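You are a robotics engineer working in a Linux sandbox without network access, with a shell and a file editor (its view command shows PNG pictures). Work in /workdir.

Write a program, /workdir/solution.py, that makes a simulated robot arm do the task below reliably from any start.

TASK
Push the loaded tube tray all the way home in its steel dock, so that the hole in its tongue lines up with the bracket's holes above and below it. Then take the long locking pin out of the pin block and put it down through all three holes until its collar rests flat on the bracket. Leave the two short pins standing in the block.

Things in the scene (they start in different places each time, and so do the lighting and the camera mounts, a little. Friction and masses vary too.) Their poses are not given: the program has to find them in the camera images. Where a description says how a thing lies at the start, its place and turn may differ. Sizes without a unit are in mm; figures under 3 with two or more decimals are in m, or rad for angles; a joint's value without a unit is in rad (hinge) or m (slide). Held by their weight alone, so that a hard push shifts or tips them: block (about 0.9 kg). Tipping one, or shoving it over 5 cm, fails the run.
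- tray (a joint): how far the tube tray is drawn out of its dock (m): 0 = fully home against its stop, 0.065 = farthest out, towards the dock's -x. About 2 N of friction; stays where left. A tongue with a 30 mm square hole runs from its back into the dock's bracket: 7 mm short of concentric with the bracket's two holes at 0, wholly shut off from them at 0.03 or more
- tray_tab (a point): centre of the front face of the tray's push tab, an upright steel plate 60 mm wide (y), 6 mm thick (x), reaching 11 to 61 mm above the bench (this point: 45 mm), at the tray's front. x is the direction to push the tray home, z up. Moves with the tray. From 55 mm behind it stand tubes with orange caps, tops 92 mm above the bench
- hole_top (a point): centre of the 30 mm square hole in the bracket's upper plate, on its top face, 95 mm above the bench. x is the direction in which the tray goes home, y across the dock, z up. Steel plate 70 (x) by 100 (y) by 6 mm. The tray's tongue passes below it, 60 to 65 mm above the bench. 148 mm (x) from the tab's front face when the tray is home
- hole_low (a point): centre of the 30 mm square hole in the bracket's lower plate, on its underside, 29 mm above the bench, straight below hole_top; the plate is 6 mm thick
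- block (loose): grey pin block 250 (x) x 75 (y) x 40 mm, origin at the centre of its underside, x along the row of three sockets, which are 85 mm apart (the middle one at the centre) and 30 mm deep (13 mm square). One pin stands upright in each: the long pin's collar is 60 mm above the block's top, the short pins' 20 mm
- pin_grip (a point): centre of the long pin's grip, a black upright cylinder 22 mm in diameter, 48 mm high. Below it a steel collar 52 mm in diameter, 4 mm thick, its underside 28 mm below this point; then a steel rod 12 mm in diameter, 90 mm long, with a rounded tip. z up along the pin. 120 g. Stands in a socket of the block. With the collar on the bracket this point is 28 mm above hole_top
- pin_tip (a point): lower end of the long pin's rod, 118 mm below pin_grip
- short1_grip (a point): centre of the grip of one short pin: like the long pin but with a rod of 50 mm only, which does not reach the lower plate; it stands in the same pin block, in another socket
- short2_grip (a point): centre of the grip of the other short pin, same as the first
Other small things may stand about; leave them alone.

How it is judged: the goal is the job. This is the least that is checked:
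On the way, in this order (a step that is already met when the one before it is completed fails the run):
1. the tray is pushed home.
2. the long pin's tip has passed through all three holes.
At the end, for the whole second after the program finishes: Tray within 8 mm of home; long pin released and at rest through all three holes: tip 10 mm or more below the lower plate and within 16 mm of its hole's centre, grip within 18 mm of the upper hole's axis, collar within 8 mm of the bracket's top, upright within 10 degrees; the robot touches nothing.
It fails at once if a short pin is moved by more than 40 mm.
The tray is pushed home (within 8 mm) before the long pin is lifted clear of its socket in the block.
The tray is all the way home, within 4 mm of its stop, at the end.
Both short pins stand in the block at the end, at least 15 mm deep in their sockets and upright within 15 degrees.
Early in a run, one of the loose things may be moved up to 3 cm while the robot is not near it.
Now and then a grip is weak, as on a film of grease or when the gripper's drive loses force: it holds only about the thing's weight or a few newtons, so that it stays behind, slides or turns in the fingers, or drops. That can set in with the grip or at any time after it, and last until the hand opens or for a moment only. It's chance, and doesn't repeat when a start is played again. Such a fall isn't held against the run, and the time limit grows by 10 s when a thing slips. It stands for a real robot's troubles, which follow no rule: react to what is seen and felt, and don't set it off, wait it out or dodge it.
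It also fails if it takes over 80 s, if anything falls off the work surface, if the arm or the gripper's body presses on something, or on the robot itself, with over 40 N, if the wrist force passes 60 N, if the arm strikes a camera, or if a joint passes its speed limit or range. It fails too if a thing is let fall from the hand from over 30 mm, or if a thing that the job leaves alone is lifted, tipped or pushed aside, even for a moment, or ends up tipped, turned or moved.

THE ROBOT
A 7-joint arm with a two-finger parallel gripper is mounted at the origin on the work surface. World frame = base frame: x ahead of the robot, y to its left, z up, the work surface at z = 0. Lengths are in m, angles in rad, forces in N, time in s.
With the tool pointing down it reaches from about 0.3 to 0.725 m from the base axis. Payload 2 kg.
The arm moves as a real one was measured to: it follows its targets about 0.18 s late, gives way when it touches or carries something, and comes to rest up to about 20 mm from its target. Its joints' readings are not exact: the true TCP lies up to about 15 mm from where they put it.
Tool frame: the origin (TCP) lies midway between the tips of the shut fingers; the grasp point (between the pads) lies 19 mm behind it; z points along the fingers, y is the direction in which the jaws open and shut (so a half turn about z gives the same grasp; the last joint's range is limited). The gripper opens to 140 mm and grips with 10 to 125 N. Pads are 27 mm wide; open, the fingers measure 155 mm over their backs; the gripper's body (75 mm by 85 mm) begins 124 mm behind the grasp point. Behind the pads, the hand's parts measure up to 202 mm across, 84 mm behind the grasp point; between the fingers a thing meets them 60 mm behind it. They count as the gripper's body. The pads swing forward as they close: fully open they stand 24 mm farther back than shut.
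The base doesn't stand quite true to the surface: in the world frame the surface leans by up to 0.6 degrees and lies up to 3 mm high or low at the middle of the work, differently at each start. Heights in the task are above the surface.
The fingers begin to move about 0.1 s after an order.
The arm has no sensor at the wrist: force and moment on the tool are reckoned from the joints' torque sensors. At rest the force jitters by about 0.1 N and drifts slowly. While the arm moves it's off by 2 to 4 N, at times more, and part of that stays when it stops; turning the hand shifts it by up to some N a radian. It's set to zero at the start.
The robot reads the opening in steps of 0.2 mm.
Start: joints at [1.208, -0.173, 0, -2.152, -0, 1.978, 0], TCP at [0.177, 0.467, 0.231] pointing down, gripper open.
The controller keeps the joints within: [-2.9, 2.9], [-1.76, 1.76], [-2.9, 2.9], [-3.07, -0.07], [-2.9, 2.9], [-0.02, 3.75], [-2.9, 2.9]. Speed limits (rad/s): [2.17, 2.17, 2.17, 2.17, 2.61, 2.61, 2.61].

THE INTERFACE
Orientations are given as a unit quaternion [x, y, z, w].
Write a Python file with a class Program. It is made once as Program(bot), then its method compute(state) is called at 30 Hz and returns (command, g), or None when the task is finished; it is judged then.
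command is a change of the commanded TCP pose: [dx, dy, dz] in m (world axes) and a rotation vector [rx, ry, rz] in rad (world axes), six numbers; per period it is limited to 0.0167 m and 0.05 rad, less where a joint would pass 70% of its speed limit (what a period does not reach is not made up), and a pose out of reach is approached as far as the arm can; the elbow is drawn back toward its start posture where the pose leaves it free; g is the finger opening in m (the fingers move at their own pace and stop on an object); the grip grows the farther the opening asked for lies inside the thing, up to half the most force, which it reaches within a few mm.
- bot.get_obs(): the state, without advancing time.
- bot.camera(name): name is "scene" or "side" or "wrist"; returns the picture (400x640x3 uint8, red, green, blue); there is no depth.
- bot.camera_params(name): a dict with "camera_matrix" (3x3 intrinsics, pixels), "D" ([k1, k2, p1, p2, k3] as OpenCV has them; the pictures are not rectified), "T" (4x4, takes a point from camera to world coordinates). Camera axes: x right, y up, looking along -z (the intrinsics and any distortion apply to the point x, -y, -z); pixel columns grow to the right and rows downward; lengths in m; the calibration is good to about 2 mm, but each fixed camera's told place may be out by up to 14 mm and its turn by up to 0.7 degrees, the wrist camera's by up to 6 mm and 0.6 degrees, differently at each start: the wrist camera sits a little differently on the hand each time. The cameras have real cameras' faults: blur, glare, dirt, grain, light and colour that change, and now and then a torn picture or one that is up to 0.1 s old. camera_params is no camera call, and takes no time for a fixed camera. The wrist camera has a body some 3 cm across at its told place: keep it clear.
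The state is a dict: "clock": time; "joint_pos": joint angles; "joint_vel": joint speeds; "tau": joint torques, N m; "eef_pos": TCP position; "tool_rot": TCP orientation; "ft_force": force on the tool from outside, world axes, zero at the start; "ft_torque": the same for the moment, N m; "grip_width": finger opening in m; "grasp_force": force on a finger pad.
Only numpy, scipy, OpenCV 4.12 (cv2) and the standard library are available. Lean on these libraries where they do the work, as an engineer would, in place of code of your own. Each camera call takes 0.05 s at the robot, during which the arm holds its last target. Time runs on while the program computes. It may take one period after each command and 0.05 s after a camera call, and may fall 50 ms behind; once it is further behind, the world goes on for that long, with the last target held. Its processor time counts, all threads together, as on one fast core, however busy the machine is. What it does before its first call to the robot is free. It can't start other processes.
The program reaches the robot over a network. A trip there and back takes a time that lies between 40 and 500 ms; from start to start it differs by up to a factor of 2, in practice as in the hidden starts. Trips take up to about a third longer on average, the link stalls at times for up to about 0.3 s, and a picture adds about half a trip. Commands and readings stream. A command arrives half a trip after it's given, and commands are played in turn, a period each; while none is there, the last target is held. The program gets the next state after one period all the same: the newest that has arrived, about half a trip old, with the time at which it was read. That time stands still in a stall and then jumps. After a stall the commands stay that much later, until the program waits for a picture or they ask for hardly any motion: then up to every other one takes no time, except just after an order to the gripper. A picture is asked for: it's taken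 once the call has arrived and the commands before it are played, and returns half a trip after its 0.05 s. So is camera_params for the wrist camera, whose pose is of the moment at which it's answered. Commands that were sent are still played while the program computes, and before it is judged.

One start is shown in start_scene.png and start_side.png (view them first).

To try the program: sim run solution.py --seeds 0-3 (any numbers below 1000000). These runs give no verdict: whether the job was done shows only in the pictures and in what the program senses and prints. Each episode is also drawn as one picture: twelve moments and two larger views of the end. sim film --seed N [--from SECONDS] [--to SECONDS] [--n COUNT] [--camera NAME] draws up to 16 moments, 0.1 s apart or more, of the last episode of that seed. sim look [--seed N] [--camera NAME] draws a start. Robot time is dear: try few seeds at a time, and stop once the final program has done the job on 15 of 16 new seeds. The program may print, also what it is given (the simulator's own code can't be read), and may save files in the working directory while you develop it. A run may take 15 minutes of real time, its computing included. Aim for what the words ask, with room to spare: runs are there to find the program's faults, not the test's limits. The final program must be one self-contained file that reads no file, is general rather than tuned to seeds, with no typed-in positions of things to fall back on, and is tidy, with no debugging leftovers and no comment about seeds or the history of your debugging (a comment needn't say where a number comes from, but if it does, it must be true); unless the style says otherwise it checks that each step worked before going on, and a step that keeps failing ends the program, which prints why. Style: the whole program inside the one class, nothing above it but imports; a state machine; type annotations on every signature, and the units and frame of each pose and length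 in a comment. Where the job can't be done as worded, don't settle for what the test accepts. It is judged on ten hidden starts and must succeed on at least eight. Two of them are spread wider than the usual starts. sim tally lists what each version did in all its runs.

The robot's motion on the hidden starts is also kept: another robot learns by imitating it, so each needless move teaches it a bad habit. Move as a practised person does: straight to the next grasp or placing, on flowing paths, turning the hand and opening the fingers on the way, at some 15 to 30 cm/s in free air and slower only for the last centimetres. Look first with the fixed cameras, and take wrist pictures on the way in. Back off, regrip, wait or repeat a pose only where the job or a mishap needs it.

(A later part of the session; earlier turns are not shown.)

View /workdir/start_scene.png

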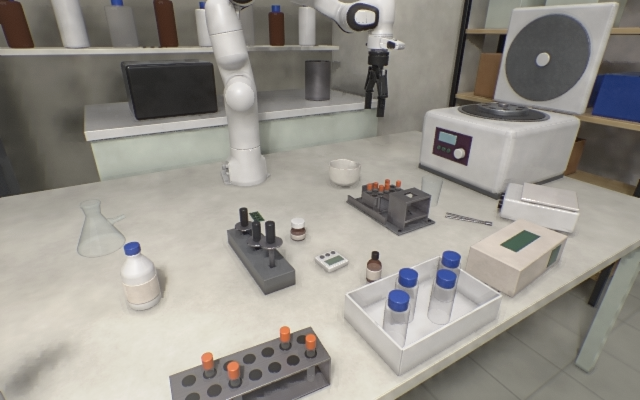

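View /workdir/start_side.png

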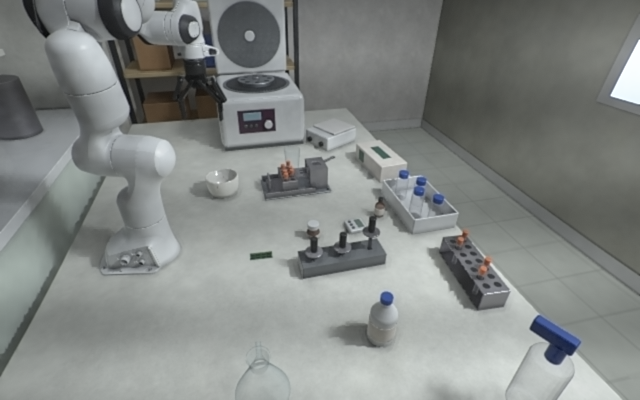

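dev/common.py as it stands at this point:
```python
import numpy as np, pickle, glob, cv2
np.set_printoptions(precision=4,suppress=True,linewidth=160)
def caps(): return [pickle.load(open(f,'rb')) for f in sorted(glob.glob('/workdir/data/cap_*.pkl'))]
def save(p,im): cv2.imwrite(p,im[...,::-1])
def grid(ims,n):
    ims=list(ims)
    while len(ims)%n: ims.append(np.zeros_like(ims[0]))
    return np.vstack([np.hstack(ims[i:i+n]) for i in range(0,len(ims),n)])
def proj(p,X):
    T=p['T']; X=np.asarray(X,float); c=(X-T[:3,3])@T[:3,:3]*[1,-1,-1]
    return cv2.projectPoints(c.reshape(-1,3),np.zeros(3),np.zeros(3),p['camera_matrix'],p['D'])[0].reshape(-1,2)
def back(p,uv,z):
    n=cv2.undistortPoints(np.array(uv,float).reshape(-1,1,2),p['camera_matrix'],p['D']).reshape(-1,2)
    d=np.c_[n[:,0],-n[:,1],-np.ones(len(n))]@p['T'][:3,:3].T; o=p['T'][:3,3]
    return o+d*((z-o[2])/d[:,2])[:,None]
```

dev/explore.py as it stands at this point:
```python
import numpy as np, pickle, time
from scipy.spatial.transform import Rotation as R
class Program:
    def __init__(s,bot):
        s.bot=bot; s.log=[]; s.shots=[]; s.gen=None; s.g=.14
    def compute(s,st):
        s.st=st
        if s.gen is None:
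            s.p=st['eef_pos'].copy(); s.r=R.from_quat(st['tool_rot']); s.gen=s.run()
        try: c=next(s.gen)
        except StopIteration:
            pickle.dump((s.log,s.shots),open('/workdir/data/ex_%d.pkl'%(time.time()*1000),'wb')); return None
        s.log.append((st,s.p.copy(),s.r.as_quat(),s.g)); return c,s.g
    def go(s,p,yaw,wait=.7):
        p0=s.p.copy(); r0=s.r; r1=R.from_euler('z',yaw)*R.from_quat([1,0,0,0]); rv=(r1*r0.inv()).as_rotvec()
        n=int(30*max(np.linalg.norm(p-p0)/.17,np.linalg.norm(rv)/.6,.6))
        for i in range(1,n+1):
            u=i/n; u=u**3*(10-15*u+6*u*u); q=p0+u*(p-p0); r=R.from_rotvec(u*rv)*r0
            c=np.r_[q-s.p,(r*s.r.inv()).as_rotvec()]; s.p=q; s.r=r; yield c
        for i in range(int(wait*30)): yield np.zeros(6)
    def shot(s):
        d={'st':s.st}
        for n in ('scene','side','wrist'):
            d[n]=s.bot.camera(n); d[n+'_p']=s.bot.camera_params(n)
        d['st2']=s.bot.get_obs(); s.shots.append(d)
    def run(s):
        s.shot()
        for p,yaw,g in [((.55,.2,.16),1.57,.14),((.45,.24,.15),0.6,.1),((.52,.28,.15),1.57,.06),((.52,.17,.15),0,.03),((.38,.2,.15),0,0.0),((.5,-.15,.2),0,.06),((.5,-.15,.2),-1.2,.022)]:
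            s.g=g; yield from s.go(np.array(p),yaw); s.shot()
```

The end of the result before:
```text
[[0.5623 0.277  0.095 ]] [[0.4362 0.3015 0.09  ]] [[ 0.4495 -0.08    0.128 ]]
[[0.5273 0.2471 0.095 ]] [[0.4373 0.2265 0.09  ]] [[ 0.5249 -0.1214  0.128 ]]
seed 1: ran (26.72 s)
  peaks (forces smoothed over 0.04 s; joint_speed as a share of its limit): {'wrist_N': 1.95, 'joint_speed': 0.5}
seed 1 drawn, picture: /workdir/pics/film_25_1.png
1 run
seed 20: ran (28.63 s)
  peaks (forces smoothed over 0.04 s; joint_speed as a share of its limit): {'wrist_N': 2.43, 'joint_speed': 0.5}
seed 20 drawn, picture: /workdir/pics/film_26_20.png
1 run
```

```bash
cd /workdir/dev; cat > v.py <<'E'
from common import *
from scipy.spatial.transform import Rotation as R
E=[pickle.load(open(f,'rb')) for f in sorted(glob.glob('/workdir/data/ex_*.pkl'))]
def gam(im,g=.6): 
    f=im/max(np.percentile(im,99.5),1); return (np.clip(f,0,1)**g*255).astype(np.uint8)
save('../pics/a.png',grid([gam(d['wrist']) for d in E[0][1]],3))
save('../pics/b.png',grid([gam(d['wrist']) for d in E[1][1]],3))
save('../pics/c.png',grid([cv2.resize(d[n][20:300,180:500],None,fx=1.5,fy=1.5) for n in('scene','side') for d in E[0][1]],4))
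for log,sh in E:
  for d in sh:
    st=d['st2']; r=R.from_quat(st['tool_rot']).as_matrix(); T=d['wrist_p']['T']
    l=[x for x in log if x[0]['clock']<=d['st']['clock']]
    e=(st['eef_pos']-l[-1][1])*1e3 if l else 0
    er=(R.from_quat(st['tool_rot'])*R.from_quat(l[-1][2]).inv()).as_rotvec() if l else 0
    print('%.2f'%st['clock'],e,er,st['ft_force'],st['grip_width'],r.T@(T[:3,3]-st['eef_pos']),d['wrist'].mean())
print(r.T@T[:3,:3])
E
python3 v.py; python3 -c "import matplotlib; print(matplotlib.__version__)"
```

View /workdir/pics/a.png

View /workdir/pics/b.png

View /workdir/pics/c.png

```text
0.78 [-0.0076  0.0053  0.0041] [ 0. -0. -0.] [-0.1155  0.0577 -0.1599] 0.139957 [-0.0677  0.0127 -0.2242] 8.2706015625
5.05 [-6.5185 -0.309  -3.5484] [-0.0009  0.001  -0.0137] [ 0.294   1.8479 -1.0021] 0.139957 [-0.0677  0.0127 -0.2242] 13.796139322916666
8.24 [-0.5575  5.0542 -4.1865] [0.0071 0.0204 0.0148] [-0.6553 -0.5002  0.72  ] 0.099994 [-0.0677  0.0127 -0.2242] 14.28885546875
11.41 [-3.9137  2.1961 -3.7143] [ 0.0108 -0.0088 -0.0205] [ 2.6974  0.7218 -0.0294] 0.060031 [-0.0677  0.0127 -0.2242] 16.38505078125
15.61 [ 1.7722  3.0007 -4.6452] [0.0002 0.0135 0.0175] [-5.57    2.1497 -0.4194] 0.029929 [-0.0677  0.0127 -0.2242] 15.0410234375
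18.02 [-1.7561  1.8781 -1.4654] [-0.0044  0.0122  0.0191] [-4.9187  1.2127  0.3863] 0.0 [-0.0677  0.0127 -0.2242] 11.775614583333333
21.78 [-2.664   0.6527 -3.3219] [-0.0156 -0.0147 -0.014 ] [-4.8704 -0.6409  0.5164] 0.060031 [-0.0677  0.0127 -0.2242] 11.5975859375
25.35 [-3.4228 -1.0811 -3.5101] [-0.0179 -0.0122  0.0231] [-7.5247  6.4751 -0.4811] 0.021971 [-0.0677  0.0127 -0.2242] 15.46025390625
0.97 [-0.0041  0.0078  0.0037] [ 0. -0. -0.] [ 0.1407  0.0366 -0.0109] 0.139957 [-0.0677  0.0127 -0.2242] 9.323423177083333
5.61 [-6.5221 -0.3257 -3.5407] [-0.0009  0.001  -0.0137] [-1.3054 -1.2622  1.8726] 0.139957 [-0.0677  0.0127 -0.2242] 12.436177083333334
8.98 [-0.5569  5.0524 -4.1873] [0.0071 0.0204 0.0148] [3.9913 1.1624 0.433 ] 0.099994 [-0.0677  0.0127 -0.2242] 14.861796875
12.35 [-3.9136  2.1901 -3.714 ] [ 0.0108 -0.0088 -0.0205] [-4.5461 -1.1638  1.729 ] 0.060031 [-0.0677  0.0127 -0.2242] 9.925998697916667
16.73 [ 1.781   2.9936 -4.6499] [0.0002 0.0135 0.0175] [ 5.6406 -0.7441  1.9216] 0.029929 [-0.0677  0.0127 -0.2242] 10.70962890625
19.35 [-1.8309  1.8923 -1.3984] [-0.0043  0.0121  0.0189] [ 6.356  -0.7506  1.4939] 0.0 [-0.0677  0.0127 -0.2242] 10.94551953125
23.29 [-2.6579  0.637  -3.314 ] [-0.0156 -0.0147 -0.0141] [ 5.2056 -1.4724  0.9929] 0.060031 [-0.0677  0.0127 -0.2242] 16.88398046875
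27.24 [-3.4283 -1.0822 -3.5152] [-0.0179 -0.0122  0.0231] [ 6.47   -8.2598  1.0197] 0.021971 [-0.0677  0.0127 -0.2242] 15.664880208333333
[[ 0.0001 -0.9789 -0.2041]
 [-1.     -0.0001  0.0001]
 [-0.0001  0.2041 -0.9789]]
Traceback (most recent call last):
  File "<string>", line 1, in <module>
    import matplotlib; print(matplotlib.__version__)
    ^^^^^^^^^^^^^^^^^
ModuleNotFoundError: No module named 'matplotlib'
```

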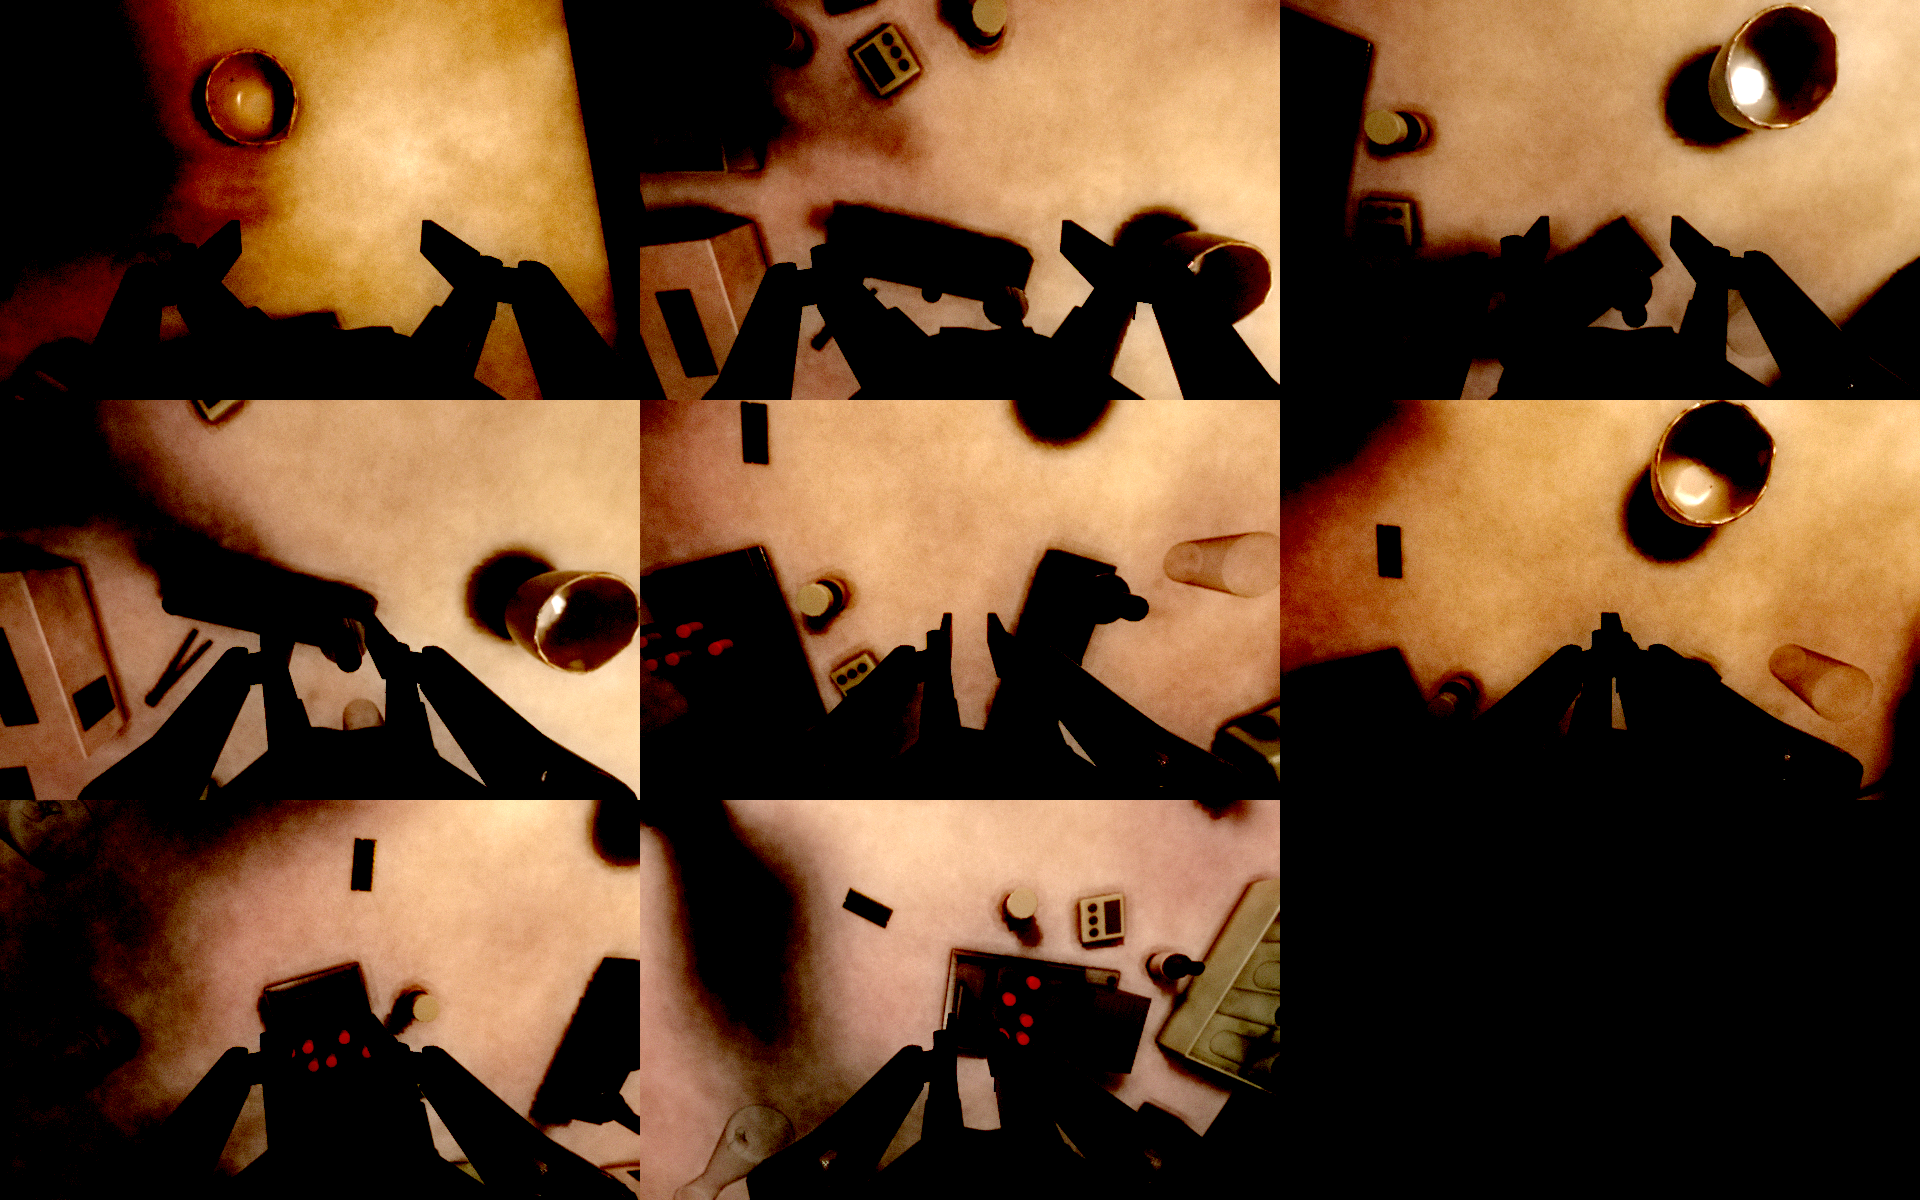

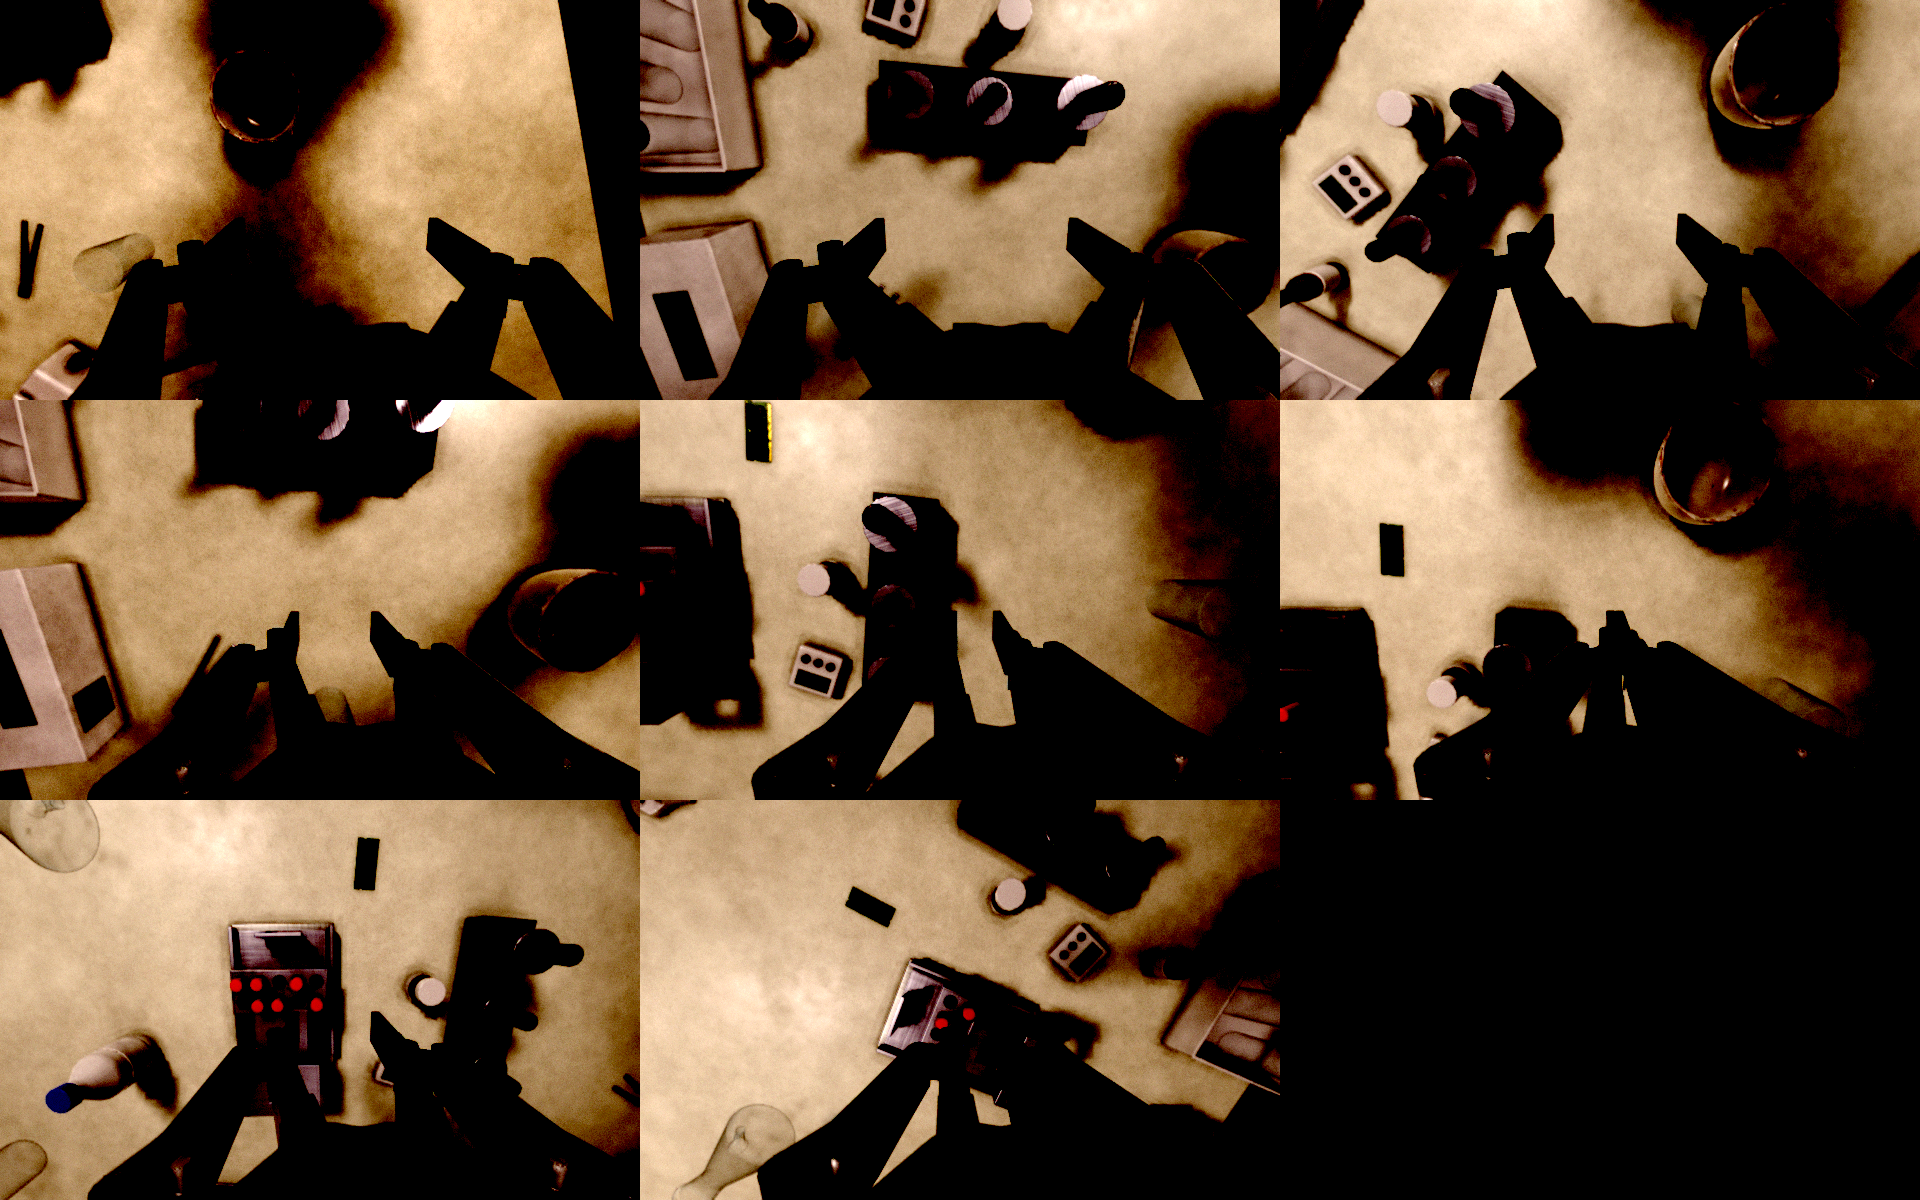

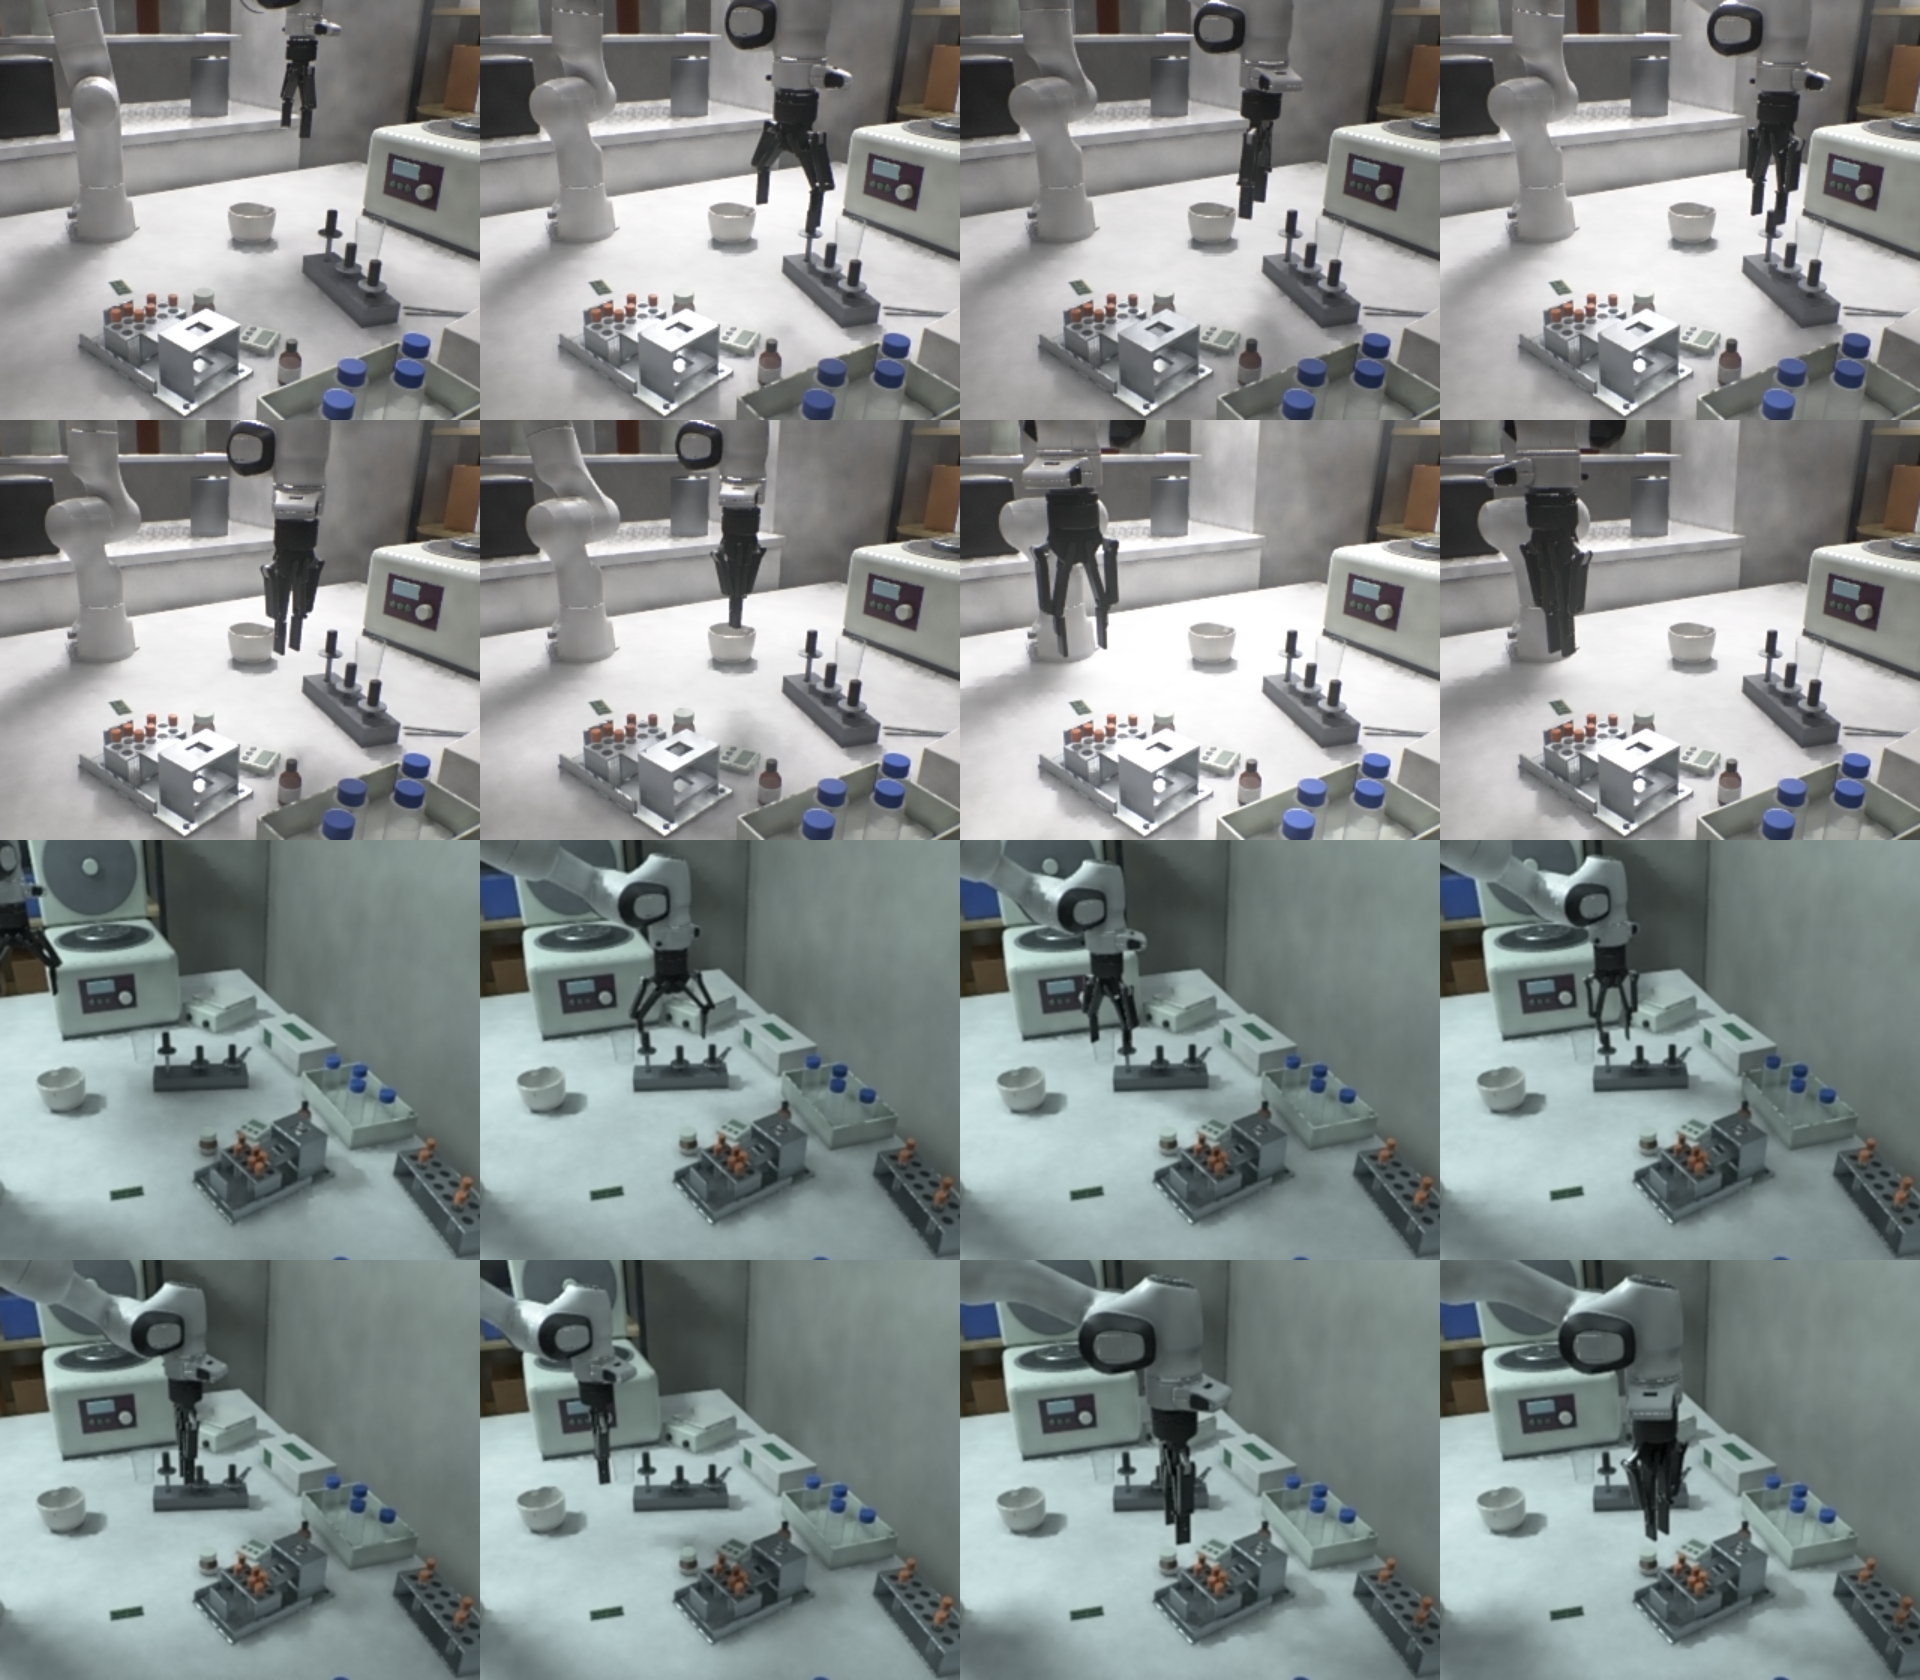

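```bash
cd /workdir; python3 - <<'E'
s=open('dev/explore.py').read()
i=s.index("for p,yaw,g in"); j=s.index("\n",i)
s=s[:i]+"for p,yaw,g in [((.50,.33,.15),1.4,.14),((.60,.27,.14),-0.2,.14),((.55,.36,.14),1.4,.022),((.45,.1,.18),0,0.0),((.5,-.05,.19),0,.06),((.45,-.2,.19),-1.2,.06)]:"+s[j:]
open('dev/explore.py','w').write(s)
E
sim run dev/explore.py --seeds 0; cd dev; cat >> common.py <<'E'
from scipy.spatial.transform import Rotation as R
def exs(): return [pickle.load(open(f,'rb')) for f in sorted(glob.glob('/workdir/data/ex_*.pkl'))]
def gam(im,g=.6): 
    f=im/max(np.percentile(im,99.5),1); return (np.clip(f,0,1)**g*255).astype(np.uint8)
def plot(t,Y,h=220,w=1800,name=''):
    im=np.full((h,w,3),255,np.uint8); Y=np.asarray(Y); lo,hi=Y.min(),Y.max()+1e-9; t=np.asarray(t)
    X=(t-t[0])/(t[-1]-t[0])*(w-1); f=lambda y:(h-8-(y-lo)/(hi-lo)*(h-16))
    for s in range(int(t[0])+1,int(t[-1])+1):
        x=int((s-t[0])/(t[-1]-t[0])*(w-1)); cv2.line(im,(x,0),(x,h),(225,225,225)); cv2.putText(im,str(s),(x,h-2),0,.35,(0,0,0))
    cv2.line(im,(0,int(f(0))),(w,int(f(0))),(150,150,150))
    cols=[(255,0,0),(0,160,0),(0,0,255),(200,150,0),(200,0,200),(0,180,180),(0,0,0)]
    for k in range(Y.shape[1]): cv2.polylines(im,[np.c_[X,f(Y[:,k])].astype(np.int32)],False,cols[k],1,cv2.LINE_AA)
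    cv2.putText(im,'%s [%.4g, %.4g]'%(name,lo,hi),(5,15),0,.5,(0,0,0)); im[-1]=0; return im
E
python3 -c "
from common import *
log,sh=exs()[2]
save('../pics/a.png',grid([cv2.resize(gam(d['wrist']),None,fx=1.5,fy=1.5,interpolation=cv2.INTER_CUBIC) for d in sh[1:]],2))
t=[l[0]['clock'] for l in log]; P=np.array([l[0]['eef_pos'] for l in log]); Q=np.array([l[1] for l in log])
ims=[plot(t,np.diff(Q,axis=0,prepend=Q[:1])*30,name='v')]
for k in (8,10): ims.append(plot(t,1e3*(P-np.vstack([Q[:1]]*k+[Q[:-k]])),name='err lag %d'%k))
ims.append(plot(t,[(R.from_quat(l[0]['tool_rot'])*R.from_quat(log[max(i-9,0)][2]).inv()).as_rotvec() for i,l in enumerate(log)],name='rot'))
ims.append(plot(t,[l[0]['ft_force'] for l in log],name='F'))
ims.append(plot(t,[l[0]['joint_vel'] for l in log],name='qd'))
ims.append(plot(t,[[l[0]['grip_width'],l[3]] for l in log],name='g'))
save('../pics/b.png',np.vstack(ims))
"
```

View /workdir/pics/a.png

View /workdir/pics/b.png

```text
seed 0: ran (24.81 s)
  peaks (forces smoothed over 0.04 s; joint_speed as a share of its limit): {'wrist_N': 2.03, 'joint_speed': 0.37}
seed 0 drawn, picture: /workdir/pics/film_27_0.png
1 run
```

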